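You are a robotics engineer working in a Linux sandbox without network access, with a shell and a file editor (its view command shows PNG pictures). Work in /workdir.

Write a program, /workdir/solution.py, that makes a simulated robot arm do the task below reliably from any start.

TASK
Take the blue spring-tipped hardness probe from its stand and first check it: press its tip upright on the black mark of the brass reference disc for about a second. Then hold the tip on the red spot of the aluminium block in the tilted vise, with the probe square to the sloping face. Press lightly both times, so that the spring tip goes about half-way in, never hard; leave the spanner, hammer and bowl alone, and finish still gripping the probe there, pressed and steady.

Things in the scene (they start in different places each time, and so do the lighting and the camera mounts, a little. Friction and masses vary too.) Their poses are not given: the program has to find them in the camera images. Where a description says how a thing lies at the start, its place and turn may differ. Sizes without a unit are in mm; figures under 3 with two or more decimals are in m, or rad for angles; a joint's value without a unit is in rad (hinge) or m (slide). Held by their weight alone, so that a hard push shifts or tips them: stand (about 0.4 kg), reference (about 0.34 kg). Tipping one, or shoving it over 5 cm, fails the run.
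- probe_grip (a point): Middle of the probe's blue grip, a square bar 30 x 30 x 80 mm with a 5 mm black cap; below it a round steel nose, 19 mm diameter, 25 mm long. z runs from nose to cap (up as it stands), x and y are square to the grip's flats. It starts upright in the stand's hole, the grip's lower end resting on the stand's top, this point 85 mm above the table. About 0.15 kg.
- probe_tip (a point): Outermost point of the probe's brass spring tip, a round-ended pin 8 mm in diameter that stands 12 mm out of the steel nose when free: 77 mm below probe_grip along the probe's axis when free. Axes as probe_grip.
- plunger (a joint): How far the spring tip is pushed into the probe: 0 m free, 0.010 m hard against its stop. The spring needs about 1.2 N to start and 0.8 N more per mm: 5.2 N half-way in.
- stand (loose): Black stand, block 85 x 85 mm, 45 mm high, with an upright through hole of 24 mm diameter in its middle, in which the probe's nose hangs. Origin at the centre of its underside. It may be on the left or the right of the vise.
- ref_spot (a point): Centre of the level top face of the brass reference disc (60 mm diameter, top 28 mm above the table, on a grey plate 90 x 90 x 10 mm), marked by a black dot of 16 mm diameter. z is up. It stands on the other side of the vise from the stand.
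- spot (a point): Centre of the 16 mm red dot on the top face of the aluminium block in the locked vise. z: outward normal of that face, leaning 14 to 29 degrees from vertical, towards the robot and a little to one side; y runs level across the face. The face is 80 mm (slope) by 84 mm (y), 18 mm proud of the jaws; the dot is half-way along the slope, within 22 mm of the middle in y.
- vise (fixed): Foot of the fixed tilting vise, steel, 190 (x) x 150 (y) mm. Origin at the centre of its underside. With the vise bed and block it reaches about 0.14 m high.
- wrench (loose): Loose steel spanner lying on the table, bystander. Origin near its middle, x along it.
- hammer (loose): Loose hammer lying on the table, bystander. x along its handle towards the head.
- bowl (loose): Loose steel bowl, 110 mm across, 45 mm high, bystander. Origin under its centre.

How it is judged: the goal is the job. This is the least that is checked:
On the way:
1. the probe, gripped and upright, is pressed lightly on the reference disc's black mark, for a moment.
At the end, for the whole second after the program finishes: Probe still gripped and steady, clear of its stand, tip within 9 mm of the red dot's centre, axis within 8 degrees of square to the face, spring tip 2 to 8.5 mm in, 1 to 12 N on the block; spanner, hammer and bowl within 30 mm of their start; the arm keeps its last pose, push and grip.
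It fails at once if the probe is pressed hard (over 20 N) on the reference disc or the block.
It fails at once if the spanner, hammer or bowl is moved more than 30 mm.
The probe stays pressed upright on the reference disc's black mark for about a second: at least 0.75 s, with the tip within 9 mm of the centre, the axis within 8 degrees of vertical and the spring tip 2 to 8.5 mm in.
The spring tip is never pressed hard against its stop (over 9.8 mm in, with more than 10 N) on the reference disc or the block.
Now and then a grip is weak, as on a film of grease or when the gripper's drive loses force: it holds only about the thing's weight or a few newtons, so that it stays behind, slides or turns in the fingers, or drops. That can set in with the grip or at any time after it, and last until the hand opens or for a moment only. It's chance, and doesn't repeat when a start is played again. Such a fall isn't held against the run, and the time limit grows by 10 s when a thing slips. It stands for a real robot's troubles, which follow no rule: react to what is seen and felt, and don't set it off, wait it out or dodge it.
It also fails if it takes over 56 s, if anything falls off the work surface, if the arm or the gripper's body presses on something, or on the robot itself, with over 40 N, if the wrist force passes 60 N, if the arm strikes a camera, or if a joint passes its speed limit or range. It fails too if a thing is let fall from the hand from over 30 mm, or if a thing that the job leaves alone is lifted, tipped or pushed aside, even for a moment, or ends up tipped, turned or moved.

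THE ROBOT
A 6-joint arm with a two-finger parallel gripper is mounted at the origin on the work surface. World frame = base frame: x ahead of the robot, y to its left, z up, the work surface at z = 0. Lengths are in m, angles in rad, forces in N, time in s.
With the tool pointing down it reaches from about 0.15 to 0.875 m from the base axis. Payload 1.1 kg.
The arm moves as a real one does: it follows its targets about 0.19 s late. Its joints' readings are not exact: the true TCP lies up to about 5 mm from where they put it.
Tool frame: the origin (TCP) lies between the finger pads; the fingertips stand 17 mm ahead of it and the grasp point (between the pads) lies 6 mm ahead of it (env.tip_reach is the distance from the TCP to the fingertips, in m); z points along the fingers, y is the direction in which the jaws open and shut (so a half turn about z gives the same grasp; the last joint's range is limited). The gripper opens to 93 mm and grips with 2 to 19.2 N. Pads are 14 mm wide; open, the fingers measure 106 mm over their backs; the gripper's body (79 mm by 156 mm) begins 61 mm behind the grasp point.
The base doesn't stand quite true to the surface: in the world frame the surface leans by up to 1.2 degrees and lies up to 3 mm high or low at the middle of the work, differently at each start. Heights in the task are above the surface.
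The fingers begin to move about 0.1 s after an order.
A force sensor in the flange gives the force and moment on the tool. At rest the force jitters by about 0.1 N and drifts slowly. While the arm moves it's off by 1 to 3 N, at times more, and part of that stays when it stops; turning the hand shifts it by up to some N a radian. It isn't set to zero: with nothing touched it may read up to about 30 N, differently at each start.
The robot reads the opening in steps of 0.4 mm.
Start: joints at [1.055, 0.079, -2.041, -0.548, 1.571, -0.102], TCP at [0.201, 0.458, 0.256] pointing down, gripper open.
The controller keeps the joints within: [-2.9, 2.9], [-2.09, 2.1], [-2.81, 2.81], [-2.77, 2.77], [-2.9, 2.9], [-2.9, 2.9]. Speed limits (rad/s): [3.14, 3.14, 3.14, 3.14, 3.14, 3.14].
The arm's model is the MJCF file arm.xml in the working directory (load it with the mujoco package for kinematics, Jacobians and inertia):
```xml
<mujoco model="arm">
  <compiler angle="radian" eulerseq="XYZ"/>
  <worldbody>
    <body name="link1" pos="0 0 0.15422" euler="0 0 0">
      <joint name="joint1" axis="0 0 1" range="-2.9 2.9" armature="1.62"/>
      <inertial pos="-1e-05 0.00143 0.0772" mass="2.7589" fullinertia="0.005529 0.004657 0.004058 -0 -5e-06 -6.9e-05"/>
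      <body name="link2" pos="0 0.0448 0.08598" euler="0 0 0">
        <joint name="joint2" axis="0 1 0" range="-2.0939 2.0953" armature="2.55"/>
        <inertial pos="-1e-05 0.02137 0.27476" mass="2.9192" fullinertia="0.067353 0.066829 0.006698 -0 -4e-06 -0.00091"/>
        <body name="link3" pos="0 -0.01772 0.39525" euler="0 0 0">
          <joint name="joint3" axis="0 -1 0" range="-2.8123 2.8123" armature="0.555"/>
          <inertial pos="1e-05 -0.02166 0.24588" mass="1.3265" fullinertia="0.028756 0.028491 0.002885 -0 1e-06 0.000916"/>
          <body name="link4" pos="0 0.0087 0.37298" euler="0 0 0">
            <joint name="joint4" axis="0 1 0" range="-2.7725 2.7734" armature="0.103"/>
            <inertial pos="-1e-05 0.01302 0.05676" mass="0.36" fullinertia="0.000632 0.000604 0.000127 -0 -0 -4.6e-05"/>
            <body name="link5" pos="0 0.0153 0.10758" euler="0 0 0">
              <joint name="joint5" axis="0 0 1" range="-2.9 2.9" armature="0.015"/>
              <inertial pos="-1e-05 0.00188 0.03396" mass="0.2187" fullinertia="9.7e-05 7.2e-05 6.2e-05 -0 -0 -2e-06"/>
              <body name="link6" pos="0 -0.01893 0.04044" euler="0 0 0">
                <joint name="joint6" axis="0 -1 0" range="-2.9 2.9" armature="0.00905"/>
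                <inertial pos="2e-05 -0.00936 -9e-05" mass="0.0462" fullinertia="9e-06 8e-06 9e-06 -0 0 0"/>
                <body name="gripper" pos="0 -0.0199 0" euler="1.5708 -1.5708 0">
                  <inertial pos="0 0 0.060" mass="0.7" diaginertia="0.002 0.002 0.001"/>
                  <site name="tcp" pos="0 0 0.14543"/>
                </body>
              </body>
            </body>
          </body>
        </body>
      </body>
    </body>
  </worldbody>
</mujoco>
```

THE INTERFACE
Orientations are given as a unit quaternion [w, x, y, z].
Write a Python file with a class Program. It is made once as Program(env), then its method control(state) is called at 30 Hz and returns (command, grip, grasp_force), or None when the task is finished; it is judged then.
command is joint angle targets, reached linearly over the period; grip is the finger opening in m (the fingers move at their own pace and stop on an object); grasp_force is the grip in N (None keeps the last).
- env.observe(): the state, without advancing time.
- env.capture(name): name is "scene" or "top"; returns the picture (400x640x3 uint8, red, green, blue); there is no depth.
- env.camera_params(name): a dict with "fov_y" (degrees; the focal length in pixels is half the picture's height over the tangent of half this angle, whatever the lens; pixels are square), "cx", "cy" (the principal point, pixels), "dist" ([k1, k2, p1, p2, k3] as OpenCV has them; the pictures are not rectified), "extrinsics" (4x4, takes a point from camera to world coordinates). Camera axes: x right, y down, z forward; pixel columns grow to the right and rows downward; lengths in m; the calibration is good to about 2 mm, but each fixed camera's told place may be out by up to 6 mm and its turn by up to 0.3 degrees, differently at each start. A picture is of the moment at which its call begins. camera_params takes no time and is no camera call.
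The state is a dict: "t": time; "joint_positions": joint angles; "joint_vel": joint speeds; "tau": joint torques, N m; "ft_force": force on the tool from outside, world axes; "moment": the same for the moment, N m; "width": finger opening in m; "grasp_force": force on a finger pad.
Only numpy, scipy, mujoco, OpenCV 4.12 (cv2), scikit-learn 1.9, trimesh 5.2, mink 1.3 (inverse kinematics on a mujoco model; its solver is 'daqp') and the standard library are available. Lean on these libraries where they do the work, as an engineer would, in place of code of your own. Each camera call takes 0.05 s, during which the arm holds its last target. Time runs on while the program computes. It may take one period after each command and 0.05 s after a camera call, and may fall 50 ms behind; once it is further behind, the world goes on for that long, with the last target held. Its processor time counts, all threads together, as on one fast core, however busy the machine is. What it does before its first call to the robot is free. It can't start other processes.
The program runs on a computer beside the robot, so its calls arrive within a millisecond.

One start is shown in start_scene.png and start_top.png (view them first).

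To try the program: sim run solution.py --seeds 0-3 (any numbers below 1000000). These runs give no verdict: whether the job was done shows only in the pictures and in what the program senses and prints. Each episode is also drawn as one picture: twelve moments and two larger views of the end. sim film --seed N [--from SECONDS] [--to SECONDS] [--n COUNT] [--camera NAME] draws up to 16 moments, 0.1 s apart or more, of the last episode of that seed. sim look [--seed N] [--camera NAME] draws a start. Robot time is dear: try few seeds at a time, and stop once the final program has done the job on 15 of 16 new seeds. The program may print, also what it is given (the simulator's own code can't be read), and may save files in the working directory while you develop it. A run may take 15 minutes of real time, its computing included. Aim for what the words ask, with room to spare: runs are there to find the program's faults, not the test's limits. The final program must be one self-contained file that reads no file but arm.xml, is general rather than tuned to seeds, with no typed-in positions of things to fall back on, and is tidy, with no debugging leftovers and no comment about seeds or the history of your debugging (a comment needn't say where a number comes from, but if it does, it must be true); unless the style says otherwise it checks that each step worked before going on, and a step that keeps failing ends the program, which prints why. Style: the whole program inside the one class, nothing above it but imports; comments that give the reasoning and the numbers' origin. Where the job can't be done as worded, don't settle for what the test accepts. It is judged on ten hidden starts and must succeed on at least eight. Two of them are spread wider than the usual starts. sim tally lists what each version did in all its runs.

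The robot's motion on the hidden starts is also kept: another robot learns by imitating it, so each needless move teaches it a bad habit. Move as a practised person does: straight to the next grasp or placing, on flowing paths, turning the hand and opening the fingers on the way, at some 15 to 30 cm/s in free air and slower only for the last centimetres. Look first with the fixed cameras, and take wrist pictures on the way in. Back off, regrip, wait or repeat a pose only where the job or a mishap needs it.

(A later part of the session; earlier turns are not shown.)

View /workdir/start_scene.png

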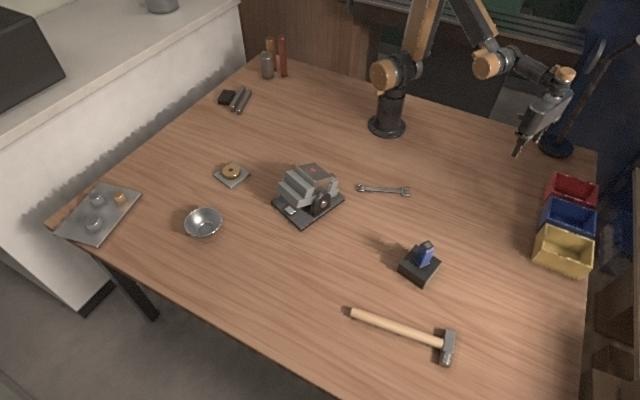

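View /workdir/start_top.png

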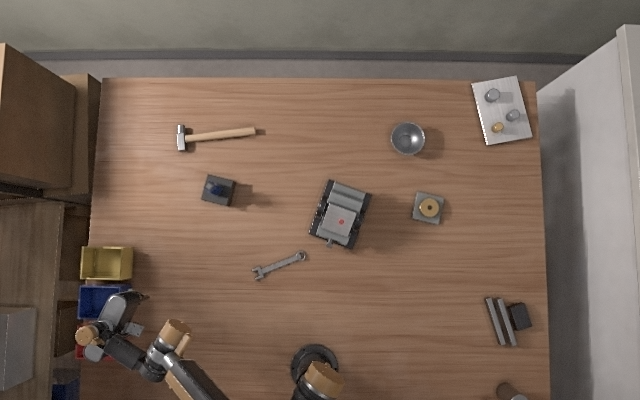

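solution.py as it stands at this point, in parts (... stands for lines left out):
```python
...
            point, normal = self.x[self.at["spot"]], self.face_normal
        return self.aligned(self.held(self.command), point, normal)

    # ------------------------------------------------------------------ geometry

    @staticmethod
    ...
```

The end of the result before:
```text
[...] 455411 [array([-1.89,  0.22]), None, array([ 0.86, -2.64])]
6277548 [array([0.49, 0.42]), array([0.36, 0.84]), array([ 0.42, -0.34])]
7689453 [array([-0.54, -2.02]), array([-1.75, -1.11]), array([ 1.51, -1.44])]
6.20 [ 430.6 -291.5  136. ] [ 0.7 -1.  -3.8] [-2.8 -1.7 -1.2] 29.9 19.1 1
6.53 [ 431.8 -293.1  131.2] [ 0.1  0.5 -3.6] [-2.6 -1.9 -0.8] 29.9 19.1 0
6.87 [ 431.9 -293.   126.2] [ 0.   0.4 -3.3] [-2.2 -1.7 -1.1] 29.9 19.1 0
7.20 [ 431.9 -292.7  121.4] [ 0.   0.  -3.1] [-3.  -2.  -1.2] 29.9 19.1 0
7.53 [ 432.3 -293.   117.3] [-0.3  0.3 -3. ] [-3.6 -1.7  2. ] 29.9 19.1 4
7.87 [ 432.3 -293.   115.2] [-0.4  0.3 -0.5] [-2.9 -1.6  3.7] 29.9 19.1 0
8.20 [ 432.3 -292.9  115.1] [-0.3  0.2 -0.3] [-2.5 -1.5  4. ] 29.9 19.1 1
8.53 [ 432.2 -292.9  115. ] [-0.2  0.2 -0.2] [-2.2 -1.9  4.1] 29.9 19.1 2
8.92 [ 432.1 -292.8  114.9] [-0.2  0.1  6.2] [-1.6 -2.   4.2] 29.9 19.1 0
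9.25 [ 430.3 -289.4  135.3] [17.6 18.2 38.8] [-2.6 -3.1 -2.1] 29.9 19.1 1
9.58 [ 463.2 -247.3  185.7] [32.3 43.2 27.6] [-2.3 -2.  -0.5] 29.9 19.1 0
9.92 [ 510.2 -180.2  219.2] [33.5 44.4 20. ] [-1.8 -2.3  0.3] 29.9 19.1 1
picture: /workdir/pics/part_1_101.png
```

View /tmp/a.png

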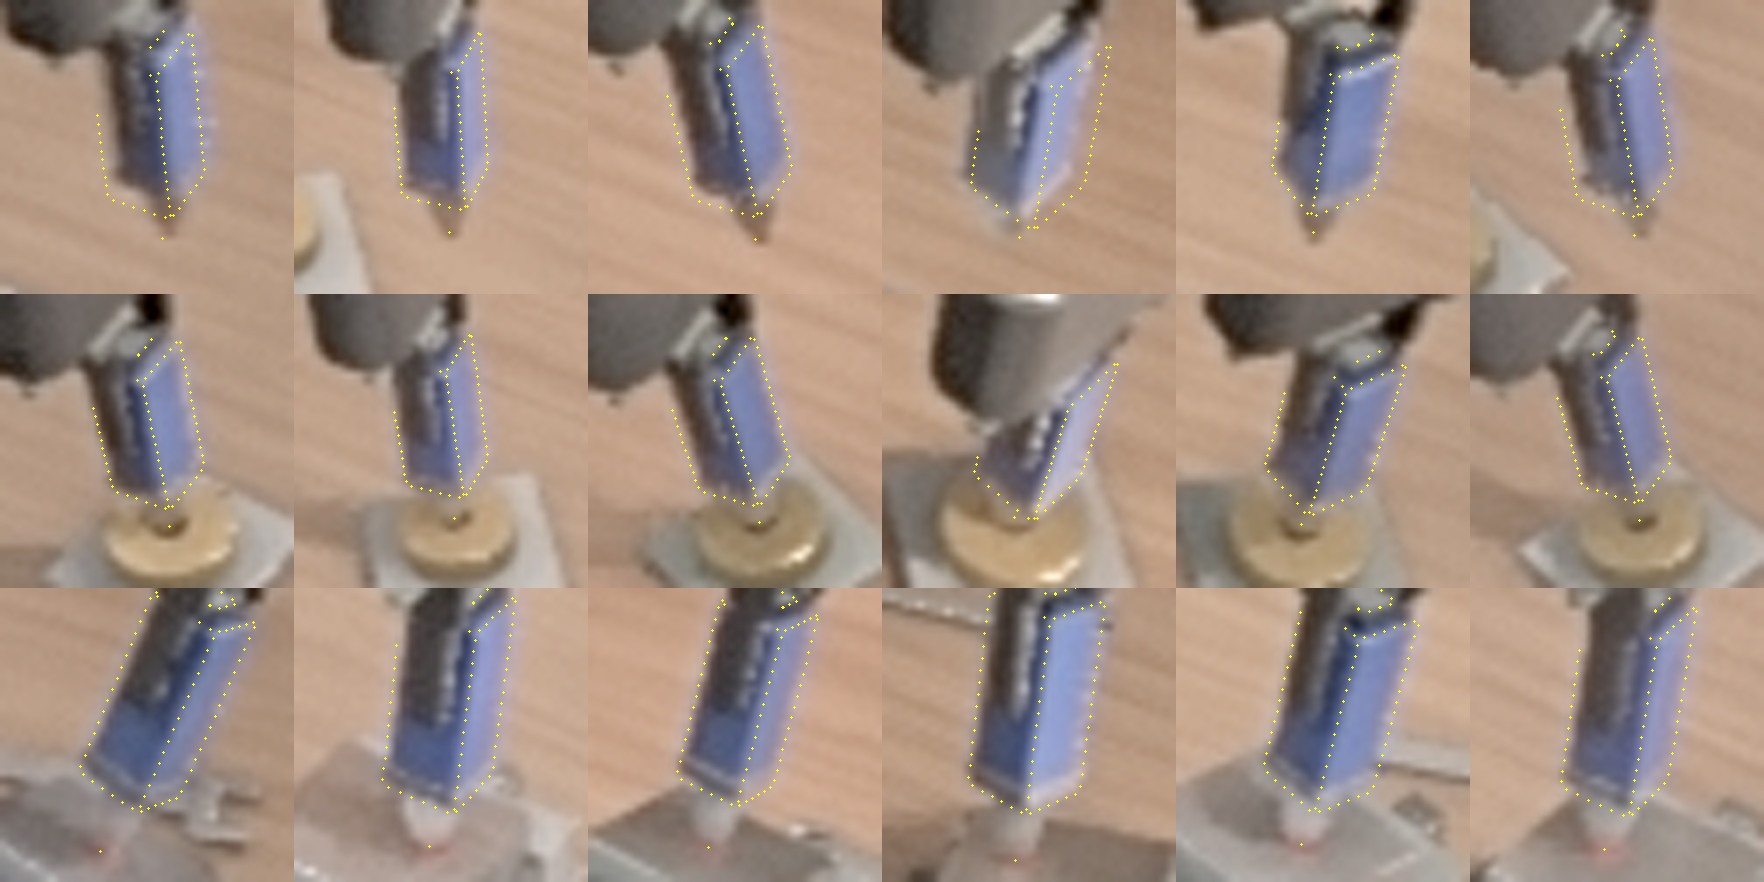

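```bash
cd /workdir; cat > /tmp/ed.py <<'E'
from h import *
between("        yield from self.move(tip, goal, rise","        self.look_at_hand()\n        self.look_at_probe()",'''        leave = rise * (start[:3, 2] if start[2, 2] > 0.8 else self.UP)
        for _ in self.move(tip, goal, leave, 0.012 * facing[:3, 2], self.look_at_probe):
            yield
            if self.weak() and self.in_hole():
                raise self.Mishap("the grip went weak as the probe left its stand")
''')
rep('''            if self.state["grasp_force"] > 0.5 * self.GRIP_FORCE:
''','''            if not self.weak():
''')
rep('''    def recover(self):''','''    def weak(self):
        return self.state["grasp_force"] < 0.5 * self.GRIP_FORCE

    def in_hole(self):
        """Whether the tip, where the arm has been sent, is within the stand's hole."""
        x, y, z = (self.hand(self.command) @ self.tip_in_hand())[:3, 3] - self.mark("stand")
        return z < 0.008 and np.hypot(x, y) < 0.008

    def recover(self):''')
between("    def put_back(","    # ------------------------------------------------------------------ geometry",'''    def put_back(self):
        """Stand the probe in its hole, the one place where the hand can open and grip anew."""
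        if self.in_hole():
            yield from self.move(np.eye(4), lambda: self.hand(self.gripped_at))
        else:
            yield from self.insert()
        yield from self.settle()
        # The probe stays where it is let go, anywhere within the hole's play.
        q = self.state["joint_positions"]
        self.loosen("stand", [0.002, 0.002])
        self.fuse(lambda x: (self.held(q, x)[:3, 3] - self.standing(0, x))[:2], 0.001)
        self.holding, self.width = False, 0.070
        yield from self.wait(0.4)
        if self.find_in_stand() is None:
            raise self.Mishap("the probe is not seen in its stand")
        return self.aligned(self.held(q), self.standing(0), self.table_normal())

    def insert(self):
        """Lower the nose into the hole. It has 2.5 mm of play; if it lands on the rim, 25 mm short
        of its seat, feel round the estimate."""
        yield from self.carry("stand")
        centre = self.over("stand", self.held(self.command), 0.0)
        seated = self.GRIP_HEIGHT - self.TIP_LENGTH - self.STAND_HEIGHT
        ring = [0.0035 * np.array([np.cos(a), np.sin(a), 0]) for a in np.arange(5) * 0.8 * np.pi]
        for offset in [np.zeros(3), *ring]:
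            # The pin's 12 mm enter freely, so the creeping can start that much lower.
            yield from self.touch(centre @ self.pose(offset - 0.012 * self.UP), seated + 0.012)
            if self.tip_from(centre)[2, 3] < seated + 0.012:
                return
            yield from self.back_off(0.012)
        raise self.Failure("the probe would not go back into its stand")

''')
rep("        q, axes = self.state[\"joint_positions\"], goal()[:3, :3]\n","        q = self.gripped_at = self.state[\"joint_positions\"]\n        axes = goal()[:3, :3]\n")
rep("    def fuse(",'''    def loosen(self, name, sigma):
        """Allow for an unknown having changed by about sigma."""
        self.P[self.at[name], self.at[name]] += np.diag(np.square(sigma))

    def fuse(''')
rep("expected) > 3.0","expected) > 3.3")
between('''        self.fuse(lambda x: self.value("seat", x)[3:]''',None,'''        # The probe may creep a little unnoticed. The patch's ends are less sharp than its sides,
        # so its height in the picture counts for less.
        self.loosen("seat", [0, 0, 0.001, 0])
        self.fuse(lambda x: self.value("seat", x)[3:] - seat[3] - p[0], 0.055)
        self.sight("scene", pixel, lambda x: self.held(q, x)[:3, 3], [0.6, 1.2])
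        return True
''')
save()
E
python /tmp/ed.py; grep -v '#DBG' dev/main.py > solution.py; awk 'length>100{print FILENAME": "FNR": "length}' solution.py; cat solution.py | sed -n 1,520p
```

```bash
cd /workdir; sed -n '640,$p' solution.py
```

```text
solution.py: 182: 101
solution.py: 482: 104
solution.py: 780: 101
solution.py: 954: 102
solution.py: 972: 102
solution.py: 1022: 102
solution.py: 1052: 101
import itertools

import cv2
import mink
import mujoco
import numpy as np
from scipy.optimize import least_squares


class Program:
    """Take the probe, check it on the reference disc, then hold it on the red spot.

    The tip must land within 9 mm, yet each camera may be out by 12 mm at the table and the
    arm by 5 mm. So one Kalman filter holds these errors together with the places of the things
    and the probe's seat in the fingers. Hand and probe are looked at on the way in to each goal,
    where they share the camera's error with it. The depth of a press comes from force alone.

    The job is a generator that yields once per control period.
    """

    class Failure(Exception):
        """A step cannot be done; the message says why."""

    class Mishap(Exception):
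        """The probe slipped, fell or met something; a fresh grip may put it right."""

    DT = 1 / 30
    CAMERAS = ("scene", "top")
    UP = np.array([0.0, 0.0, 1.0])
    # The corners of a unit cube's faces, anticlockwise from outside: the four sides, then the ends.
    FACES = np.array([[np.roll((side, i, j), axis)
                       for i, j in ((0, 0), (1, 0), (1, 1), (0, 1))[::2 * side - 1]]
                      for axis in range(3) for side in (0, 1)])

    # Sizes from the task, in m. A box is (lowest corner, highest corner) in its own frame.
    GRIP = ((-0.015, -0.015, -0.040), (0.015, 0.015, 0.040))
    NOSE = ((-0.008, -0.008, -0.065), (0.008, 0.008, -0.040))       # stands in for the round nose
    TIP_LENGTH, CAP_TOP = 0.077, 0.045
    GRIP_HEIGHT, STAND_HEIGHT, DISC_HEIGHT = 0.085, 0.045, 0.028
    PRELOAD, STIFFNESS, PRESS_FORCE = 1.2, 800.0, 5.2

    # Sizes measured in the camera pictures: the box that best matches the grip's patch of blue,
    # the cap and the pale label on it; the vise's foot; its block, jaws and bed about the middle
    # of the face, which swings round the pivot.
    BLUE = ((-0.0143, -0.0143, -0.031), (0.0143, 0.0143, 0.040))
    CAP = ((-0.014, -0.014, 0.040), (0.014, 0.014, 0.045))
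    LABEL = ((-0.008, -0.008, 0.045), (0.008, 0.008, 0.0451))
    VISE_FOOT = ((-0.095, -0.075, 0.0), (0.095, 0.075, 0.012))
    VISE_BED = (((-0.040, -0.042, -0.052), (0.040, 0.042, 0.0)),
                ((0.040, -0.048, -0.052), (0.069, 0.048, -0.018)),
                ((-0.067, -0.048, -0.052), (-0.040, 0.048, -0.018)),
                ((-0.090, -0.048, -0.079), (0.090, 0.048, -0.052)))
    PIVOT_HEIGHT, FACE_RADIUS = 0.059, 0.069
    # Rough bounds of the vise's round cheeks and its screw, only for keeping clear of them.
    VISE_CHEEKS = ((-0.042, -0.072, 0.0), (0.042, 0.072, 0.098))
    VISE_SCREW = ((-0.115, -0.014, -0.050), (-0.067, 0.014, -0.020))
    # Also from the pictures, in the tool frame: the orange cover on top of the wrist (radius, z of
    # its two rims), and boxes round the shut fingers and the hand, which hide parts of the probe.
    COVER_RADIUS, COVER_RIMS = 0.017, (-0.218, -0.204)
    HAND = (((-0.008, 0.015, -0.055), (0.008, 0.0205, 0.018)),
            ((-0.008, -0.0205, -0.055), (0.008, -0.015, 0.018)),
            ((-0.021, -0.072, -0.120), (0.021, 0.072, -0.053)))

    # The pads take the grip a little above its middle, so that the probe hangs from them.
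    GRASP_HEIGHT, PAD_AHEAD = 0.010, 0.006
    GRIP_FORCE = 19.2
    SPEED, ACCELERATION, TURN_RATE = 0.28, 0.7, 1.3
    # The arm runs on for about 0.25 s after a touch (lag and sensing): under 4 mm at this speed,
    # which the spring's 10 mm of travel takes up.
    TOUCH_SPEED = 0.014
    # The slow approach starts this far out: some four times the error in a mark's height.
    HOVER = 0.014

    # The filter's unknowns with their standard deviations: about half of the task's bounds for
    # the errors, and wide for the places that the pictures must give.
    UNKNOWNS = {
        "scene": [0.0035] * 3 + [0.003] * 3,    # shift and turn of the camera
        "top": [0.0035] * 3 + [0.003] * 3,
        "table": [0.002, 0.010, 0.010],         # height and slopes
        "joints": [0.004] * 6,                  # true minus read angle
        "disc": [0.05] * 2,
        "spot": [0.05] * 3,
        "stand": [0.05] * 2,
        "seat": [0.01, 0.0005, 0.01, 0.015],    # probe in the hand: shift, turn about the jaw axis
    }

    SLIPPED = [0.005, 0.0005, 0.02, 0.2]        # the seat's deviations after a slip

    def __init__(self, env):
        self.env = env
        self.model = mujoco.MjModel.from_xml_path("arm.xml")
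        self.data = mujoco.MjData(self.model)
        self.arm = mink.Configuration(self.model)
        self.reach = mink.FrameTask("tcp", "site", position_cost=1.0, orientation_cost=0.3)
        self.rng = np.random.default_rng(0)
        ends = np.cumsum([len(sigma) for sigma in self.UNKNOWNS.values()])
        self.at = {name: slice(end - len(sigma), end)
                   for (name, sigma), end in zip(self.UNKNOWNS.items(), ends)}
        self.x = np.zeros(ends[-1])
        self.P = np.diag(np.concatenate(list(self.UNKNOWNS.values())) ** 2)
        self.holding = False
        # OpenCV builds its Lab tables on first use; here that costs no robot time.
        cv2.cvtColor(np.zeros((1, 1, 3), np.float32), cv2.COLOR_RGB2Lab)
        self.lens = {name: env.camera_params(name) for name in self.CAMERAS}
        self.state = env.observe()
        self.command = np.array(self.state["joint_positions"])
        self.width = self.state["width"]
        self.job = self.run()

    def control(self, state):
        self.state = state
        try:
            next(self.job)
        except StopIteration:
            return None
        except self.Failure as failure:
            print(f"Stopped: {failure}")
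            return None
        return self.command.copy(), self.width, self.GRIP_FORCE

    # ------------------------------------------------------------------ the job

    def run(self):
        probe = self.survey()
        marks = ["disc", "spot"]
        for attempt in range(5):
            try:
                if attempt:
                    probe = yield from self.recover()
                yield from self.pick(probe)
                while marks:
                    yield from self.press(marks[0])
                    marks.pop(0)
                return
            except self.Mishap as mishap:
                print(f"At {self.state['t']:.1f} s {mishap}.")
        raise self.Failure("five tries at gripping the probe all ended in a mishap")

    def pick(self, probe):
        """Grip the probe by two flats, and check the grip by its width and force."""
        standing = probe[2, 2] > 0.8
        probe, self.grasp = self.choose_grasp(probe, standing)
        stand = self.mark("stand")
        pads = self.pose((0, 0, self.PAD_AHEAD))

        def place(x=None):
            """The probe's position moves with whatever the filter learns about the cameras."""
            return probe[:3, 3] + self.mark("stand", x) - stand

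        def goal():
            return self.pose(place() - probe[:3, 3]) @ probe @ np.linalg.inv(self.grasp) @ pads

        # 20 mm to spare on each side at the stand; less on the table, where things may be near.
        self.width = 0.070 if standing else 0.052
        if np.linalg.norm((goal() - self.hand(self.command))[:2, 3]) < 0.02:
            yield from self.move(pads, goal)
        else:
            # For a fallen probe the hand must finish turning while it is still above the vise.
            drop = 0.05 if standing else 0.15
            yield from self.move(pads, goal, arrive=drop * self.UP, glance=self.look_at_hand)
        yield from self.settle()
        yield from self.close()
        self.holding, self.shifts = True, 0

        # Closing centres the probe between the pads but leaves it in place in the other two axes.
        q = self.gripped_at = self.state["joint_positions"]
        axes = goal()[:3, :3]
        self.forget("seat", 0.0, self.UNKNOWNS["seat"] * np.array([1, 1, 1, 1 if standing else 6]))
        self.fuse(lambda x: (self.held(q, x)[:3, 3] - place(x)) @ axes,
                  [0.0012, 0.02, 0.0006] if standing else [0.004, 0.02, 0.004])
        if not standing:
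            # Rise above the vise first: standing the probe up swings the hand about.
            above = self.pose((0.22 - probe[2, 3]) * self.UP) @ self.hand(self.command)
            yield from self.move(np.eye(4), lambda: above)

    def close(self):
        """Close on the 30 mm grip. A drive that gives too little force gets a fresh start."""
        for _ in range(3):
            self.width = 0.0
            for _ in range(24):
                yield from self.wait(self.DT)
                if self.state["grasp_force"] > 0.8 * self.GRIP_FORCE and self.state["width"] < 0.031:
                    break
            yield from self.wait(0.1)
            if abs(self.state["width"] - 0.030) > 0.003:
                raise self.Mishap("the fingers did not close on the grip's flats")
            if not self.weak():
                return
            print(f"At {self.state['t']:.1f} s the fingers closed too weakly.")
            self.width = 0.052
            yield from self.wait(0.4)
        raise self.Failure("the gripper keeps closing too weakly")

    def choose_grasp(self, probe, standing):
        """Of the probe's four like poses, the one to grip, and its pose in the hand. A standing
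        probe is taken from above. A fallen one is taken at 45 degrees from the cap's end, or at
        up to 70 if the vise is in the way; the hand then leans by as much when it presses."""
        pads, options = self.pose((0, 0, self.PAD_AHEAD)), []
        now = self.hand(self.command)
        leans = [0] if standing else np.radians([45, -45, 58, -58, 70, -70])
        for k, lean in itertools.product(range(4), leans):
            like = probe @ self.pose(turn=(0, 0, k * np.pi / 2))
            grasp = (pads @ self.pose(turn=(0, np.pi + lean, 0))
                     @ self.pose((0, 0, -self.GRASP_HEIGHT * standing)))
            hand = like @ np.linalg.inv(grasp)
            if hand[2, 2] < -0.55:
                options.append((self.angle(now, hand) + 20 * abs(lean), like, grasp, hand))
        for _, like, grasp, hand in sorted(options, key=lambda option: option[0]):
            way_down = (self.pose(height * self.UP) @ hand for height in (0.0, 0.04, 0.08))
            if standing or all(self.room(T) > 0.005 for T in way_down):
                return like, grasp
        raise self.Failure("the probe lies where the hand cannot get at it")

    def carry(self, kind):
        """Bring the tip to hover squarely over a mark, looking at the probe on the way in."""
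        start = self.hand(self.command) @ self.tip_in_hand()
        facing = self.facing_camera(kind)

        def goal():
            """The goal for the tip as it was planned, made up for any slip seen since."""
            return self.over(kind, facing, self.HOVER) @ np.linalg.inv(self.tip_in_hand()) @ tip

        # Leave straight: until the tip is 8 mm above the stand, or the spring is free.
        rise = max(0.012, self.mark("stand")[2] + 0.008 - start[2, 3])
        tip = self.tip_in_hand()
        leave = rise * (start[:3, 2] if start[2, 2] > 0.8 else self.UP)
        for _ in self.move(tip, goal, leave, 0.012 * facing[:3, 2], self.look_at_probe):
            yield
            if self.weak() and self.in_hole():
                raise self.Mishap("the grip went weak as the probe left its stand")
        self.look_at_hand()
        self.look_at_probe()

    def facing_camera(self, kind):
        """The probe's pose on a mark, turned about its axis so that the scene camera looks
        between the fingers at a slant of 50 to 65 degrees: it then sees the grip, and any slide
        or turn of it. The bulky side of the hand, or its lean, points away from the camera."""
        normal = self.face_normal if kind == "spot" else self.table_normal()
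        T = self.aligned(self.held(self.command), self.mark(kind), normal)
        x, y, _ = (self.camera("scene")[:3, 3] - T[:3, 3]) @ T[:3, :3]
        front = 1 if self.tip_in_hand()[2, 0] > 0.35 else -1
        bearing = np.arctan2(front * y, front * x)
        slant = np.copysign(np.clip(abs(bearing), np.radians(50), np.radians(65)), bearing)
        options = [T @ self.pose(turn=(0, 0, bearing - side * slant)) for side in (1, -1)]
        # The nearer of the two sides, unless a leaning hand would be cramped there.
        untip = np.linalg.inv(self.tip_in_hand())
        return max(options, key=lambda tip: min(self.room(tip @ untip), 0.02))

    def over(self, kind, facing, height):
        """The tip's pose at a height over a mark, turned as little as may be from a given pose."""
        normal = self.face_normal if kind == "spot" else self.table_normal()
        return self.aligned(facing, self.mark(kind) + height * normal, normal)

    def press(self, kind):
        """Press on a mark, and see in a picture that the probe really stands on it squarely."""
        yield from self.carry(kind)
        for _ in range(2):
            if self.shifts > 1:
                raise self.Mishap("the probe keeps shifting in the fingers")
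            goal = self.over(kind, self.held(self.command), 0.0)
            height, zero = yield from self.touch(goal, -0.020)
            force = yield from self.hold(goal, height, zero, 1.1 if kind == "disc" else 0.7)
            seen = self.look_at_probe()
            tip = self.tip_from(goal)
            miss, lean = np.hypot(*tip[:2, 3]), np.degrees(np.arccos(min(tip[2, 2], 1.0)))
            print(f"On the {kind}: {force:.1f} N, {1000 * miss:.1f} mm and {lean:.1f} degrees off"
                  f"{'' if seen else ' (not confirmed by the camera)'}.")
            # About half of the 9 mm and 8 degrees allowed; the rest is for the estimate's error.
            if miss < 0.0045 and lean < 4.0:
                # The touch also tells the mark's height as the arm finds it.
                q, depth = self.state["joint_positions"], (force - self.PRELOAD) / self.STIFFNESS
                end = (0, 0, depth - self.TIP_LENGTH)
                self.fuse(lambda x: (self.apply(self.held(q, x), end) - self.mark(kind, x))
                          @ goal[:3, 2:3], 0.0012)
                return
            yield from self.back_off(self.HOVER + 0.005)
        raise self.Mishap(f"two presses both ended off the {kind}")

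    def tip_from(self, goal):
        """The free tip's present pose, seen from a goal pose."""
        return np.linalg.inv(goal) @ self.hand(self.state["joint_positions"]) @ self.tip_in_hand()

    def touch(self, goal, lowest):
        """Line up on a goal's axis and creep down it until something is felt, or the tip is sent
        to the lowest height. Returns the height it was sent to and the force sensor's zero."""
        tip = self.tip_in_hand()
        start = self.hand(self.command) @ tip
        hover = goal @ self.pose((0, 0, self.HOVER))
        if np.linalg.norm((start - hover)[:3, 3]) > 0.007 or self.angle(start, hover) > 0.1:
            yield from self.move(tip, lambda: hover)
            start = hover
        offset, turn = self.apply(np.linalg.inv(goal), start[:3, 3]), self.turn_between(goal, start)
        height, readings = offset[2], []
        for count in itertools.count(1):
            # The last sideways correction is taken up over the first third of a second.
            left = 1 - self.ease(count / 10)
            height -= self.TOUCH_SPEED * self.DT
            self.steer(goal @ self.pose((*left * offset[:2], height), left * turn @ goal[:3, :3])
                       @ np.linalg.inv(tip))
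            yield from self.wait(self.DT)
            readings.append(self.state["ft_force"] @ goal[:3, 2])
            # The sensor's offset changes with each fast move and takes some 0.2 s to settle after
            # it. So the zero is taken while creeping, from readings too old to hold the touch,
            # and a touch is 2 N over it (1 mm of the spring), or 3.5 N while it is still unsure.
            sure = count > 17
            zero = np.median(readings[5:-8][-18:] if sure else readings[:6])
            if min(readings[-2:]) - zero > (2.0 if sure else 3.5) or height < lowest:
                return height, zero

    def hold(self, goal, height, zero, seconds):
        """Hold the spring half-way in, steadily, for a time. Returns the force."""
        untip = np.linalg.inv(self.tip_in_hand())
        touched = self.tip_from(goal)[2, 3]
        forces, steady = [], []
        for _ in range(round((seconds + 3.0) / self.DT)):
            now = self.tip_from(goal)[2, 3]
            forces.append(self.state["ft_force"] @ goal[:3, 2] - zero)
            force = np.mean(forces[-4:])
            # The spring's rate says how far it is from where the arm is now to the wanted force.
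            # Aiming there, rather than summing up force errors, is stable whatever the arm's lag.
            wanted = now - (self.PRESS_FORCE - forces[-1]) / self.STIFFNESS
            gain = 0.08 if len(steady) > 6 else 0.3
            height += max(gain * (wanted - height), -self.TOUCH_SPEED * self.DT)
            steady = steady + [now] if abs(force - self.PRESS_FORCE) < 1.2 else []
            # Travel that the spring does not account for is the probe sliding up the fingers.
            slid = touched - now - max(force - self.PRELOAD, 0) / self.STIFFNESS
            if slid > 0.003:
                self.forget("seat", self.value("seat"), self.SLIPPED)
            if slid > 0.008:
                raise self.Mishap("the probe slid in the fingers under the press")
            if len(steady) * self.DT >= seconds and np.ptp(steady[-12:]) < 0.0006:
                return np.mean(forces[-10:])
            self.steer(goal @ self.pose((0, 0, height)) @ untip)
            yield from self.wait(self.DT)
        raise self.Mishap("the press would not come to rest")

    def back_off(self, distance):
        tip = self.tip_in_hand()
        goal = self.hand(self.command) @ tip @ self.pose((0, 0, distance))
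        yield from self.move(tip, lambda: goal)

    # ------------------------------------------------------------------ mishaps

    def weak(self):
        return self.state["grasp_force"] < 0.5 * self.GRIP_FORCE

    def in_hole(self):
        """Whether the tip, where the arm has been sent, is within the stand's hole."""
        x, y, z = (self.hand(self.command) @ self.tip_in_hand())[:3, 3] - self.mark("stand")
        return z < 0.008 and np.hypot(x, y) < 0.008

    def recover(self):
        """Get the hand open and the probe at rest. Returns the probe's pose."""
        if self.holding:
            return (yield from self.put_back())
        self.width = 0.070 if self.grasp[2, 2] < -0.8 else 0.052
        yield from self.wait(0.5)
        now = self.hand(self.command)
        if now[2, 3] < 0.19:
            # At 0.2 m the fingertips are clear of the vise, and of the view to a standing probe.
            now[2, 3] = 0.2
            yield from self.move(np.eye(4), lambda: now)
            yield from self.settle()
        probe = self.find_in_stand()
        if probe is not None:
            return probe
        # Draw the hand in, so that the top camera sees past it to the whole table.
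        aside = self.aligned(now, (*0.24 * now[:2, 3] / np.hypot(*now[:2, 3]), 0.26), -self.UP)
        yield from self.move(np.eye(4), lambda: aside)
        yield from self.settle()
        probe = self.find_in_stand()
        return self.find_fallen_probe() if probe is None else probe

    def put_back(self):
        """Stand the probe in its hole, the one place where the hand can open and grip anew."""
        if self.in_hole():
            yield from self.move(np.eye(4), lambda: self.hand(self.gripped_at))
        else:
            yield from self.insert()
        yield from self.settle()
        # The probe stays where it is let go, anywhere within the hole's play.
        q = self.state["joint_positions"]
        self.loosen("stand", [0.002, 0.002])
        self.fuse(lambda x: (self.held(q, x)[:3, 3] - self.standing(0, x))[:2], 0.001)
        self.holding, self.width = False, 0.070
        yield from self.wait(0.4)
        if self.find_in_stand() is None:
            raise self.Mishap("the probe is not seen in its stand")
        return self.aligned(self.held(q), self.standing(0), self.table_normal())

    def insert(self):
        """Lower the nose into the hole. It has 2.5 mm of play; if it lands on the rim, 25 mm short
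        of its seat, feel round the estimate."""
        yield from self.carry("stand")
        centre = self.over("stand", self.held(self.command), 0.0)
        seated = self.GRIP_HEIGHT - self.TIP_LENGTH - self.STAND_HEIGHT
        ring = [0.0035 * np.array([np.cos(a), np.sin(a), 0]) for a in np.arange(5) * 0.8 * np.pi]
        for offset in [np.zeros(3), *ring]:
            # The pin's 12 mm enter freely, so the creeping can start that much lower.
            yield from self.touch(centre @ self.pose(offset - 0.012 * self.UP), seated + 0.012)
            if self.tip_from(centre)[2, 3] < seated + 0.012:
                return
            yield from self.back_off(0.012)
        raise self.Failure("the probe would not go back into its stand")

    # ------------------------------------------------------------------ geometry

    @staticmethod
    def pose(shift=(0, 0, 0), turn=(0, 0, 0)):
        """A 4x4 pose from a position and a rotation vector."""
        T = np.eye(4)
        T[:3, :3], T[:3, 3] = cv2.Rodrigues(np.array(turn, float))[0], shift
        return T

    @staticmethod
    def apply(T, points):
        return np.asarray(points) @ T[:3, :3].T + T[:3, 3]

    @staticmethod
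    def turn_between(A, B):
        """The rotation vector, in world axes, that turns pose A like pose B."""
        return cv2.Rodrigues(B[:3, :3] @ A[:3, :3].T)[0].ravel()

    def angle(self, A, B):
        return np.linalg.norm(self.turn_between(A, B))

    @staticmethod
    def ease(u):
        """A smooth step from 0 to 1."""
        u = np.clip(u, 0, 1)
        return u * u * (3 - 2 * u)

    def aligned(self, T, point, axis):
        """Pose T taken to a point, and turned as little as brings its z onto an axis."""
        cross = np.cross(T[:3, 2], axis)
        sine = np.linalg.norm(cross) + 1e-12
        out = self.pose(turn=cross / sine * np.arctan2(sine, T[:3, 2] @ axis)) @ T
        out[:3, 3] = point
        return out

    # ------------------------------------------------------------------ the estimate

    def value(self, name, x=None):
        return (self.x if x is None else x)[self.at[name]]

    def forget(self, name, value, sigma):
        """Start an unknown afresh."""
        at = self.at[name]
        self.P[at, :] = self.P[:, at] = 0.0
        self.x[at], self.P[at, at] = value, np.diag(np.square(sigma))

    def loosen(self, name, sigma):
        """Allow for an unknown having changed by about sigma."""
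        self.P[self.at[name], self.at[name]] += np.diag(np.square(sigma))

    def fuse(self, residual, sigma):
        """Kalman update with a measurement that says residual(x) = 0, give or take sigma."""
        r = np.atleast_1d(residual(self.x))
        H = np.array([residual(self.x + d) - r for d in 1e-5 * np.eye(len(self.x))]).T / 1e-5
        S = H @ self.P @ H.T + np.eye(len(r)) * np.square(sigma)
        gain = np.linalg.solve(S, H @ self.P).T
        self.x = self.x - gain @ r
        self.P = self.P - gain @ S @ gain.T

    def on_table(self, xy, height, x=None):
        level, *slope = self.value("table", x)
        return np.array([*xy, height + level + (xy - self.middle) @ slope])

    def table_normal(self, x=None):
        normal = np.append(-self.value("table", x)[1:], 1.0)
        return normal / np.linalg.norm(normal)

    def mark(self, kind, x=None):
        """The red spot, the disc's black dot, or the mouth of the stand's hole."""
        if kind == "spot":
            return self.value(kind, x)
        height = self.DISC_HEIGHT if kind == "disc" else self.STAND_HEIGHT
        return self.on_table(self.value(kind, x), height, x)

    def standing(self, z, x=None):
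        """The point z along the probe's axis when it stands in its hole."""
        return self.mark("stand", x) + (self.GRIP_HEIGHT - self.STAND_HEIGHT + z) * self.table_normal(x)

    def hand(self, q, x=None):
        """The true pose of the TCP for joint readings q."""
        self.data.qpos[:] = q + self.value("joints", x)
        mujoco.mj_kinematics(self.model, self.data)
        T = np.eye(4)
        T[:3, :3], T[:3, 3] = self.data.site_xmat[0].reshape(3, 3), self.data.site_xpos[0]
        return T

    def probe_in_hand(self, seat):
        pads = np.array([0, 0, self.PAD_AHEAD])
        return self.pose(pads, (0, seat[3], 0)) @ self.pose(seat[:3] - pads) @ self.grasp

    def tip_in_hand(self):
        return self.probe_in_hand(self.value("seat")) @ self.pose((0, 0, -self.TIP_LENGTH))

    def held(self, q, x=None):
        """The pose of the probe's grip while it is in the hand."""
        return self.hand(q, x) @ self.probe_in_hand(self.value("seat", x))

    # ------------------------------------------------------------------ motion

    def solve(self, hand, q, steps):
        """The joint readings that give a hand pose, by steps of inverse kinematics from q."""
        offsets = self.value("joints")
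        self.arm.update(np.clip(q + offsets, *self.model.jnt_range.T))
        self.reach.set_target(mink.SE3.from_matrix(hand))
        for _ in range(steps):
            step = mink.solve_ik(self.arm, [self.reach], 1.0, "daqp", damping=1e-6)
            self.arm.integrate_inplace(step, min(1.0, 0.3 / (np.abs(step).max() + 1e-9)))
        return self.arm.q - offsets

    def posture(self, hand):
        """Joint readings for a far-off pose. The search starts with the wrist pointing down and
        its last joint already turned, the way round that keeps it within its range."""
        q = self.command.copy()
        q[0], q[3], q[4] = np.arctan2(hand[1, 3], hand[0, 3]), np.pi / 2 - q[1] + q[2], np.pi / 2
        q[5] = 0.0
```

```text
    def intrinsics(self, name):
        lens = self.lens[name]
        f = 200 / np.tan(np.radians(lens["fov_y"]) / 2)
        return np.array([[f, 0, lens["cx"]], [0, f, lens["cy"]], [0, 0, 1]]), np.array(lens["dist"])

    def project(self, name, points, x=None):
        T = self.camera(name, x)
        local = (points - T[:3, 3]) @ T[:3, :3]
        pixels = cv2.projectPoints(local.reshape(-1, 1, 3), np.zeros(3), np.zeros(3),
                                   *self.intrinsics(name))[0]
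        return pixels.reshape(*local.shape[:-1], 2)

    def unproject(self, name, pixels, height):
        """The points at a given height that are seen at these pixels."""
        T, pixels = self.camera(name), np.array(pixels, float)
        flat = cv2.undistortPoints(pixels.reshape(-1, 1, 2), *self.intrinsics(name))[:, 0]
        rays = np.column_stack([flat, np.ones(len(flat))]) @ T[:3, :3].T
        return (T[:3, 3] + rays * (height - T[2, 3]) / rays[:, 2:]).reshape(*pixels.shape[:-1], 3)

    @staticmethod
    def in_reach(points):
        """Whether points lie in the working sector ahead of the arm, clear of its base."""
        x, y = points[..., 0], points[..., 1]
        return (np.hypot(x, y) < 0.875) & (x > 0.15) & (np.abs(y) < 0.58)

    @staticmethod
    def ring(radius):
        size = 2 * radius + 1
        return cv2.circle(np.zeros((size, size), np.uint8), (radius, radius), radius, 1)

    def find_dot(self, name, lab, kind, height, near=None, within=0):
        """The sub-pixel centre of the disc's black dot, the red spot or the cap's label, or None.
        Each differs from everything on a ring round it, in any light."""
        light, red, yellow = cv2.split(cv2.GaussianBlur(lab, (0, 0), 0.7))
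        # The marks are 16 mm across: about 6 pixels from the top, 4 to 6 in the scene view.
        radius = 5 if name == "top" else 4
        ring = self.ring(radius)
        if kind == "spot":
            shade, score = red, red - cv2.dilate(red, ring)
        elif kind == "disc":
            shade = -light
            brass = cv2.erode(yellow - red, ring)
            score = np.minimum(0.3 * (cv2.erode(light, ring) - light), 0.6 * brass)
        else:
            # The label is grey, and the black rim round it is narrow.
            shade, radius = light, radius - 1
            rim = cv2.filter2D(light, -1, self.ring(radius) / self.ring(radius).sum())
            grey = 3 * (14 - np.hypot(red, yellow))
            score = cv2.GaussianBlur(np.minimum(light - rim, grey), (0, 0), 1.0)
        pixels = np.argwhere(score > 3.0)[:, ::-1]
        if near is not None:
            pixels = pixels[np.linalg.norm(pixels - self.project(name, near), axis=1) < within]
        elif len(pixels):
            pixels = pixels[self.in_reach(self.unproject(name, pixels, height))]
        if not len(pixels):
            return None
        centre = pixels[np.argmax(score[pixels[:, 1], pixels[:, 0]])].astype(float)
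        rows, columns = np.mgrid[-radius:radius + 1, -radius:radius + 1]
        r = np.hypot(rows, columns)
        for _ in range(4):
            patch = cv2.getRectSubPix(shade, r.shape, tuple(centre))
            patch = patch - np.median(patch[np.abs(r - radius) < 0.5])
            weight = np.maximum(patch - 0.3 * patch[r < 2].max(), 1e-6) * (r < radius)
            centre += [np.average(columns, weights=weight), np.average(rows, weights=weight)]
        return centre

    def blue_blobs(self, name, lab, height):
        """The pixels of each patch of blue in reach that could be the grip, largest first."""
        count, labels, stats, centres = cv2.connectedComponentsWithStats(
            (lab[..., 2] < -7).astype(np.uint8))
        areas = stats[:, cv2.CC_STAT_AREA]
        fits = (areas > 25) & (areas < 700) & self.in_reach(self.unproject(name, centres, height))
        return [np.argwhere(labels == k)[:, ::-1] for k in np.argsort(-areas) if fits[k]]

    def hidden(self, eye, points, solids):
        """Which points have one of the solids between them and the eye (slab test)."""
        out = np.zeros(len(points), bool)
        for T, box in solids:
            local = (points - T[:3, 3]) @ T[:3, :3]
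            shrunk = np.array(box)[:, None] + [[[2e-5]], [[-2e-5]]]
            t = (shrunk - local) / ((eye - points) @ T[:3, :3])
            out |= np.maximum(t.min(axis=0).max(axis=1), 0) < t.max(axis=0).min(axis=1)
        return out

    @staticmethod
    def box_edges(box, step):
        """Samples along a box's edges: point, direction, and the normals of the two faces."""
        samples = []
        for k, a, b in itertools.product(range(3), (0, 1), (0, 1)):
            i, j, length = (k + 1) % 3, (k + 2) % 3, box[1][k] - box[0][k]
            count = int(length / step)
            edge = np.zeros((count, 4, 3))
            edge[:, 0, k] = np.linspace(box[0][k], box[1][k], 2 * count + 1)[1::2]
            edge[:, 0, i], edge[:, 0, j] = box[a][i], box[b][j]
            edge[:, 1, k], edge[:, 2, i], edge[:, 3, j] = 1, 2 * a - 1, 2 * b - 1
            samples.append(edge)
        return np.concatenate(samples)

    def edge_evidence(self, name, lab, T, box, edges, reach):
        """For edge samples of a box: their pixels, their normals in the picture, and how much the
        picture looks like that edge at each quarter pixel along the normal."""
        points = self.apply(T, edges[:, 0])
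        pixels = self.project(name, points)
        tangent = self.project(name, self.apply(T, edges[:, 0] + 1e-3 * edges[:, 1])) - pixels
        normal = tangent[:, ::-1] * [1, -1] / np.linalg.norm(tangent, axis=1, keepdims=True)
        offsets = np.arange(-4 * reach - 3, 4 * reach + 4)[:, None] / 4
        line = cv2.remap(lab, (pixels[:, None] + offsets * normal[:, None]).astype(np.float32),
                         None, cv2.INTER_CUBIC, borderMode=cv2.BORDER_REPLICATE)
        change = line[:, 6:] - line[:, :-6]
        contrast = np.linalg.norm(change, axis=2)
        evidence = contrast / (contrast + 10)       # saturates, so that glints do not rule
        if box in (self.GRIP, self.LABEL):
            # On their outlines the sense is known too: bluer, or paler, on the inside.
            view = self.camera(name)[:3, 3] - points
            shown = np.einsum("nfk,nk->nf", edges[:, 2:] @ T[:3, :3].T, view) > 0
            shown &= (edges[:, 2:, 2] > 0) == (box is self.LABEL)
            inward = -(shown[:, ::-1, None] * edges[:, 2:]).sum(axis=1)
            step = self.project(name, self.apply(T, edges[:, 0] + 1e-3 * inward)) - pixels
            sense = np.sign((step * normal).sum(axis=1))[:, None]
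            rise = np.maximum(sense * (change[..., 0] if box is self.LABEL else -change[..., 2]), 0)
            outline = (shown.sum(axis=1) == 1)[:, None]
            evidence = 0.4 * evidence + outline * 2 * rise / (rise + 20)
        # Samples that crowd together on a foreshortened edge count for less.
        spacing = np.linalg.norm(tangent, axis=1, keepdims=True)
        return pixels, normal, evidence * spacing / spacing.mean()

    def fit(self, views, model, guess, spread, step, reach=4, blockers=(), rounds=8):
        """Fit the edges of model(parameters, camera), a list of posed boxes, to the pictures by a
        cross-entropy search round the guess. Returns the parameters and the mean evidence."""
        guess, spread = np.array(guess, float), np.array(spread, float)
        evidence, slopes = [], []
        for name, lab in views.items():
            eye, solids = self.camera(name)[:3, 3], model(guess, name)
            nudged = [model(guess + 0.01 * d, name) for d in np.diag(spread)]
            for k, (T, box) in enumerate(solids):
                edges = self.box_edges(box, step)
                edges = edges[~self.hidden(eye, self.apply(T, edges[:, 0]), [*solids, *blockers])]
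                if len(edges):
                    pixels, normal, found = self.edge_evidence(name, lab, T, box, edges, reach)
                    moved = np.array([self.apply(other[k][0], edges[:, 0]) for other in nudged])
                    slopes.append(((self.project(name, moved) - pixels) * normal).sum(axis=2) / 0.01)
                    evidence.append(found)
        if not evidence:
            return guess, 0.0
        evidence, slopes = np.vstack(evidence), np.hstack(slopes)
        evidence[:, [0, -1]] = np.median(evidence)
        rows = np.arange(len(evidence))

        def score(z):
            column = np.clip(np.rint(4 * (z @ slopes + reach)), 0, 8 * reach).astype(int)
            return evidence[rows, column].mean(axis=-1)

        mean, cov = np.zeros(len(guess)), np.eye(len(guess))
        for _ in range(rounds):
            z = self.rng.multivariate_normal(mean, cov, 300, method="cholesky")
            best = z[np.argsort(score(z) - 0.002 * (z * z).sum(axis=1))[-25:]]
            mean, cov = best.mean(axis=0), 0.8 * np.cov(best.T) + 0.15 * cov
        return guess + mean * spread, score(mean)

    def coverage(self, name, solids, pixels):
        """How much of each pixel each face of each solid covers, given the nearest solid first."""
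        corners = self.project(name, np.array([self.apply(T, np.where(self.FACES, box[1], box[0]))
                                               for T, box in solids]))
        edges = np.roll(corners, -1, axis=2) - corners
        inward = edges[..., ::-1] * [1, -1] / (np.linalg.norm(edges, axis=3, keepdims=True) + 1e-9)
        shown = (inward[:, :, 0] * edges[:, :, 1]).sum(axis=2) > 0
        inside = inward[shown] @ pixels.T - (inward * corners)[shown].sum(axis=2, keepdims=True)
        inside = np.clip(inside / 2, -0.5, 0.5)
        cover = np.zeros((*shown.shape, len(pixels)))
        cover[shown] = np.prod((inside[:, :2] + inside[:, 2:]).clip(min=0), axis=1)
        cover[1:] *= np.cumprod(1 - cover.sum(axis=1).clip(max=1), axis=0)[:-1, None]
        return cover

    def blue_misfit(self, name, lab, near, hand):
        """A function of the probe's pose, near a given one: how a drawing of it differs from the
        picture in blueness. Unlike edges, that is blind to glints on the bevels. All but the
        grip's flats are drawn grey, and the background is filled in from round about."""
        eye = self.camera(name)[:3, 3]
        parts = [self.CAP, self.BLUE, self.NOSE]
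        if (eye - near[:3, 3]) @ near[:3, 2] < 0:
            parts.reverse()
        before, behind = [], []
        if hand:
            left, right, body = hand
            if (eye - body[0][:3, 3]) @ body[0][:3, 1] < 0:
                left, right = right, left
            before, behind = [body, left], [right]

        def draw(T):
            solids = [*before, *((T, box) for box in parts), *behind]
            return self.coverage(name, solids, pixels).reshape(-1, 6, *blue.shape)

        ends = self.project(name, self.apply(near, [self.NOSE[0], self.CAP[1]] * self.UP))
        grid = np.dstack(np.meshgrid(*(np.arange(low - 13, high + 14, dtype=np.float32)
                                       for low, high in np.sort(ends.round(), axis=0).T)))
        pixels = grid.reshape(-1, 2)
        blue = -cv2.remap(lab, grid, None, cv2.INTER_NEAREST)[..., 2].astype(float)
        outside = (draw(near).sum(axis=(0, 1)) < 0.5) & (blue < 7)
        clear = 1.0 * (cv2.distanceTransform(np.uint8(outside), cv2.DIST_L2, 3) > 4.5)
        background = (cv2.GaussianBlur(blue * clear, (41, 41), 2)
                      / (cv2.GaussianBlur(clear, (41, 41), 2) + 1e-30))
        used = clear == 0
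        scale = np.linalg.norm((blue - background)[used])

        def smear(layer):
            """The cameras smear colour over about 2 pixels."""
            return cv2.GaussianBlur(layer, (13, 13), 2.1)[used]

        def misfit(T):
            cover = draw(T)
            whole, flats = cover.sum(axis=(0, 1)), cover[len(before) + 1]
            rest = blue[used] - smear((1 - whole) * background)
            layers = np.array([smear(layer) for layer in (*flats, whole - flats.sum(axis=0))])
            shades = np.linalg.solve(layers @ layers.T + np.diag([0.05] * 6 + [20]), layers @ rest)
            return (rest - shades @ layers) / scale

        return misfit

    def match_blue(self, views, model, guess, spread, hand=()):
        """Fit the probe's pose model(parameters) to the blue in the pictures. Returns the
        parameters and the share of the picture's contrast that is left unexplained."""
        guess, spread = np.array(guess, float), np.array(spread, float)
        misfits = [self.blue_misfit(name, lab, model(guess), hand) for name, lab in views.items()]

        def residual(z):
            T = model(guess + (z - 1) * spread)
            return np.concatenate([misfit(T) for misfit in misfits] + [0.003 * (z - 1)])

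        def slopes(z):
            here = residual(z)
            return np.array([residual(z + d) - here for d in 0.02 * np.eye(len(z))]).T / 0.02

        found = least_squares(residual, np.ones(len(guess)), slopes, ftol=0.01, max_nfev=10)
        return guess + (found.x - 1) * spread, 2 * found.cost / len(views)

    # ------------------------------------------------------------------ finding the things

    def survey(self):
        """Find both marks, the face's slope and the probe. Returns the probe's pose."""
        views = {name: self.picture(name) for name in self.CAMERAS}
        self.find_marks(views)
        self.find_vise(views)
        return self.find_standing_probe(views)

    def sight(self, name, pixel, point, sigma=0.35):
        """Tell the filter that point(x) is seen at a pixel, if it was seen at all."""
        if pixel is not None:
            self.fuse(lambda x: self.project(name, point(x), x) - pixel, sigma)

    def find_marks(self, views):
        # Over the vise's range of tilt the spot's height varies by only 3 mm either way.
        heights = {"spot": self.PIVOT_HEIGHT + 0.93 * self.FACE_RADIUS, "disc": self.DISC_HEIGHT}
        for kind, height in heights.items():
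            pixel = self.find_dot("top", views["top"], kind, height)
            if pixel is None:
                raise self.Failure(f"the {kind} is not to be seen")
            point = self.unproject("top", pixel, height)
            if kind == "spot":
                self.middle = point[:2]
                self.forget(kind, point, [0.05, 0.05, 0.008])
            else:
                self.forget(kind, point[:2], [0.05, 0.05])
            self.sight("top", pixel, lambda x: self.mark(kind, x))
        for kind, within in (("disc", 11), ("spot", 9)):
            pixel = self.find_dot("scene", views["scene"], kind, 0, self.mark(kind), within)
            self.sight("scene", pixel, lambda x: self.mark(kind, x))

    def find_vise(self, views):
        """Fit the vise round the red spot; its long edges give the face's normal."""
        def vise(p, name):
            yaw, tilt, aside, *shift = p
            bed = (self.pose(self.mark("spot") + shift, (0, 0, yaw))
                   @ self.pose((0, -aside, 0), (0, -tilt, 0)))
            pivot = self.apply(bed, (0, 0, -self.FACE_RADIUS))
            foot = self.aligned(bed, pivot - self.PIVOT_HEIGHT * up, up)
            return [(foot, self.VISE_FOOT)] + [(bed, box) for box in self.VISE_BED]

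        up = self.table_normal()
        tries = [self.fit(views, vise, [yaw, 0.375, 0, 0, 0, 0], [0.1, 0.08, 0.014] + [1e-4] * 3,
                          step=0.016, reach=10, rounds=5) for yaw in np.linspace(-0.66, 0.66, 7)]
        p, score = max(tries, key=lambda found: found[1])
        for _ in range(2):
            p, score = self.fit(views, vise, p, [0.03, 0.04, 0.003] + [0.001] * 3, step=0.007)
        if score < 0.33:
            raise self.Failure("the vise's edges do not match the pictures")
        self.vise = vise(p, None)
        foot, bed = self.vise[0][0], self.vise[1][0]
        self.obstacles = self.vise + [(foot, self.VISE_CHEEKS), (bed, self.VISE_SCREW)]
        self.face_normal = bed[:3, 2]
        height = self.PIVOT_HEIGHT + self.FACE_RADIUS * np.cos(p[1])
        self.fuse(lambda x: (self.on_table(self.mark("spot", x)[:2], height, x)
                             - self.mark("spot", x))[2:], 0.002)

    def hand_solids(self, q):
        hand = self.hand(q)
        return [(hand, box) for box in self.HAND]

    def fit_standing(self, views, blockers):
        """Fit the probe in its hole: its patch of blue gives the place, as the scene camera sees
        it, and then its edges give the turn. Returns the pose and the blue's misfit."""
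        centre, up = self.standing(0), self.table_normal()

        def upright(p, name="scene"):
            yaw, *shift = p
            place = centre + self.camera(name)[:3, :2] @ shift
            return self.aligned(self.pose(turn=(0, 0, yaw)), place, up)

        def solids(p, name):
            T = upright([p[0], *(p[1:3] if name == "scene" else p[3:])], name)
            return [(T, box) for box in (self.GRIP, self.CAP, self.LABEL)]

        def refine(p):
            return self.fit(views, solids, p, [0.12] + [0.001] * 4, step=0.004, blockers=blockers)

        tries = [self.match_blue({"scene": views["scene"]}, upright, [yaw, 0, 0], [0.3, 0.005, 0.005])
                 for yaw in (0, np.pi / 4)]
        (yaw, *shift), misfit = min(tries, key=lambda found: found[1])
        tries = [refine([yaw + turn, *shift, 0, 0]) for turn in (-0.3, -0.1, 0.1, 0.3)]
        p, _ = refine(max(tries, key=lambda found: found[1])[0])
        return upright([p[0], *shift]), misfit

    def find_standing_probe(self, views):
        """The scene camera finds the blue flats; the top camera, which hardly sees them, pins
        down the label on the cap."""
        # The flats that face the camera have their middle some 12 mm below the grip's, as seen.
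        height = self.GRIP_HEIGHT - 0.012
        for blob in self.blue_blobs("scene", views["scene"], height):
            self.forget("stand", self.unproject("scene", blob.mean(axis=0), height)[:2], [0.05] * 2)
            label = self.find_dot("top", views["top"], "label", 0, self.standing(self.CAP_TOP), 7)
            self.sight("top", label, lambda x: self.standing(self.CAP_TOP, x))
            seen, misfit = self.fit_standing(views, self.vise)
            if misfit < 0.2:
                self.sight("scene", self.project("scene", seen[:3, 3]), lambda x: self.standing(0, x))
                return self.aligned(seen, self.standing(0), self.table_normal())
        raise self.Failure("the probe is not to be seen")

    def find_in_stand(self):
        """The probe's pose if it is in its hole, else None."""
        hand = self.hand_solids(self.state["joint_positions"])
        views = {"scene": self.picture("scene")}
        pixel = self.project("scene", self.standing(-0.025))
        if cv2.getRectSubPix(views["scene"][..., 2].copy(), (5, 5), tuple(pixel)).mean() > -5:
            return None
        seen, misfit = self.fit_standing(views, self.vise + hand[2:])
        if misfit < 0.1 and np.linalg.norm(seen[:3, 3] - self.standing(0)) < 0.012:
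            return self.aligned(seen, self.standing(0), self.table_normal())
        return None

    def find_fallen_probe(self):
        """The pose of the probe where it lies, flat or propped on something."""
        views = {name: self.picture(name) for name in self.CAMERAS}
        blobs = {name: found[0] for name in self.CAMERAS
                 if (found := self.blue_blobs(name, views[name], 0.015))}
        if not blobs:
            raise self.Failure("the fallen probe is not to be seen within reach")
        height = 0.015
        if len(blobs) == 2:
            height = min(np.arange(0.015, 0.15, 0.003), key=lambda z: np.linalg.norm(np.subtract(
                *(self.unproject(name, blob.mean(axis=0), z) for name, blob in blobs.items()))))
        name = "top" if "top" in blobs else "scene"
        points = self.unproject(name, blobs[name], height)
        centre = points.mean(axis=0)
        x, y, _ = np.linalg.svd(points - centre, full_matrices=False)[2][0]

        def probe(p):
            heading, rise, roll, *shift = p
            return (self.pose(centre + shift, (0, 0, heading))
                    @ self.pose(turn=(0, np.pi / 2 - rise, 0)) @ self.pose(turn=(0, 0, roll)))

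        def flat(p):
            heading, *shift = p
            return probe([heading, 0, 0, *shift, self.on_table(centre[:2], 0.015)[2] - centre[2]])

        def best(model, starts, spread):
            rough = [self.match_blue(seen, model, start, spread)[0] for start in starts]
            tries = [self.match_blue(seen, model, p, spread) for p in rough]
            p, misfit = min(tries, key=lambda found: found[1])
            return model(p), misfit

        # Just beyond the ends of the blue lie the black cap and the pale steel of the nose.
        heading, way = np.arctan2(y, x), np.array([x, y, 0])
        beyond = np.outer([1, -1], np.linspace(0.036, 0.042, 4))[..., None] * way + centre
        light = cv2.remap(views[name], np.float32(self.project(name, beyond)), None, cv2.INTER_LINEAR)
        if light[0, :, 0].mean() > light[1, :, 0].mean():
            heading += np.pi

        # Lying flat is by far the likeliest, so another pose must match clearly better.
        seen = {name: views[name] for name in blobs}
        lying, misfit = best(flat, [(heading, 0, 0)], [0.2, 0.006, 0.006])
        if misfit > 0.05:
            starts = [(heading, 0, roll, 0, 0, 0) for roll in (-0.4, 0.4)]
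            propped, less = best(probe, starts, [0.2] * 3 + [0.006] * 3)
            if less < 0.6 * misfit:
                lying, misfit = propped, less
        if misfit > 0.25:
            raise self.Failure("the fallen probe's pose cannot be made out")
        return lying

    # ------------------------------------------------------------------ watching hand and probe

    def look_at_hand(self):
        """Find the wrist's orange cover from above: it ties the arm to the top camera."""
        q = self.env.observe()["joint_positions"]
        yellow = self.picture("top")[..., 2].copy()
        angles = np.linspace(0, 2 * np.pi, 48, endpoint=False)
        outward = np.column_stack([np.cos(angles), np.sin(angles)])
        rims = self.project("top", self.apply(self.hand(q), [
            (*self.COVER_RADIUS * way, z) for z in self.COVER_RIMS for way in outward]))
        outline = rims[np.argmax(outward @ rims.T, axis=1)]
        shift = np.zeros(2)
        for step in (1.0, 0.15):
            shifts = shift + step * np.mgrid[-7:8, -7:8].reshape(2, -1).T
            inner, outer = (cv2.remap(yellow, np.float32(shifts[:, None] + outline + side * outward),
                                      None, cv2.INTER_LINEAR) for side in (-1, 1))
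            rise = np.maximum(inner - outer, 0)
            scores = (rise / (rise + 10)).mean(axis=1)
            shift = shifts[np.argmax(scores)]

        def cover(x=None):
            return self.apply(self.hand(q, x), (0, 0, self.COVER_RIMS[0]))

        if scores.max() > 0.2:
            self.sight("top", self.project("top", cover()) + shift, cover, 0.6)

    def look_at_probe(self):
        """Find the held probe in the scene picture. Returns whether it could be made out."""
        q = self.env.observe()["joint_positions"]
        views = {"scene": self.picture("scene")}
        hand, seat = self.hand(q), self.value("seat").copy()
        fingers, across = self.hand_solids(q), self.camera("scene")[:3, :2]

        def probe(p):
            turn, *shift = p
            return self.pose(across @ shift) @ hand @ self.probe_in_hand(seat + [0, 0, 0, turn])

        p, expected = np.zeros(3), self.project("scene", self.held(q)[:3, 3])
        for _ in range(3):
            p, misfit = self.match_blue(views, probe, p, [0.15, 0.006, 0.006], fingers)
            pixel = self.project("scene", probe(p)[:3, 3])
            # More than the fit's own scatter can explain: the probe has moved in the fingers.
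            moved = np.linalg.norm(pixel - expected) > 3.3 or abs(p[0]) > 0.11
            if not moved:
                break
        # The fingers cannot still hold a probe that is 45 mm from where they had it.
        if misfit > 0.12 or np.linalg.norm(p[1:]) > 0.045:
            return False
        if moved:
            print(f"At {self.state['t']:.1f} s the probe is seen to have shifted in the fingers.")
            self.forget("seat", seat + [0, 0, 0, p[0]], self.SLIPPED)
            self.shifts += 1
        # The probe may creep a little unnoticed. The patch's ends are less sharp than its sides,
        # so its height in the picture counts for less.
        self.loosen("seat", [0, 0, 0.001, 0])
        self.fuse(lambda x: self.value("seat", x)[3:] - seat[3] - p[0], 0.055)
        self.sight("scene", pixel, lambda x: self.held(q, x)[:3, 3], [0.6, 1.2])
        return True
```

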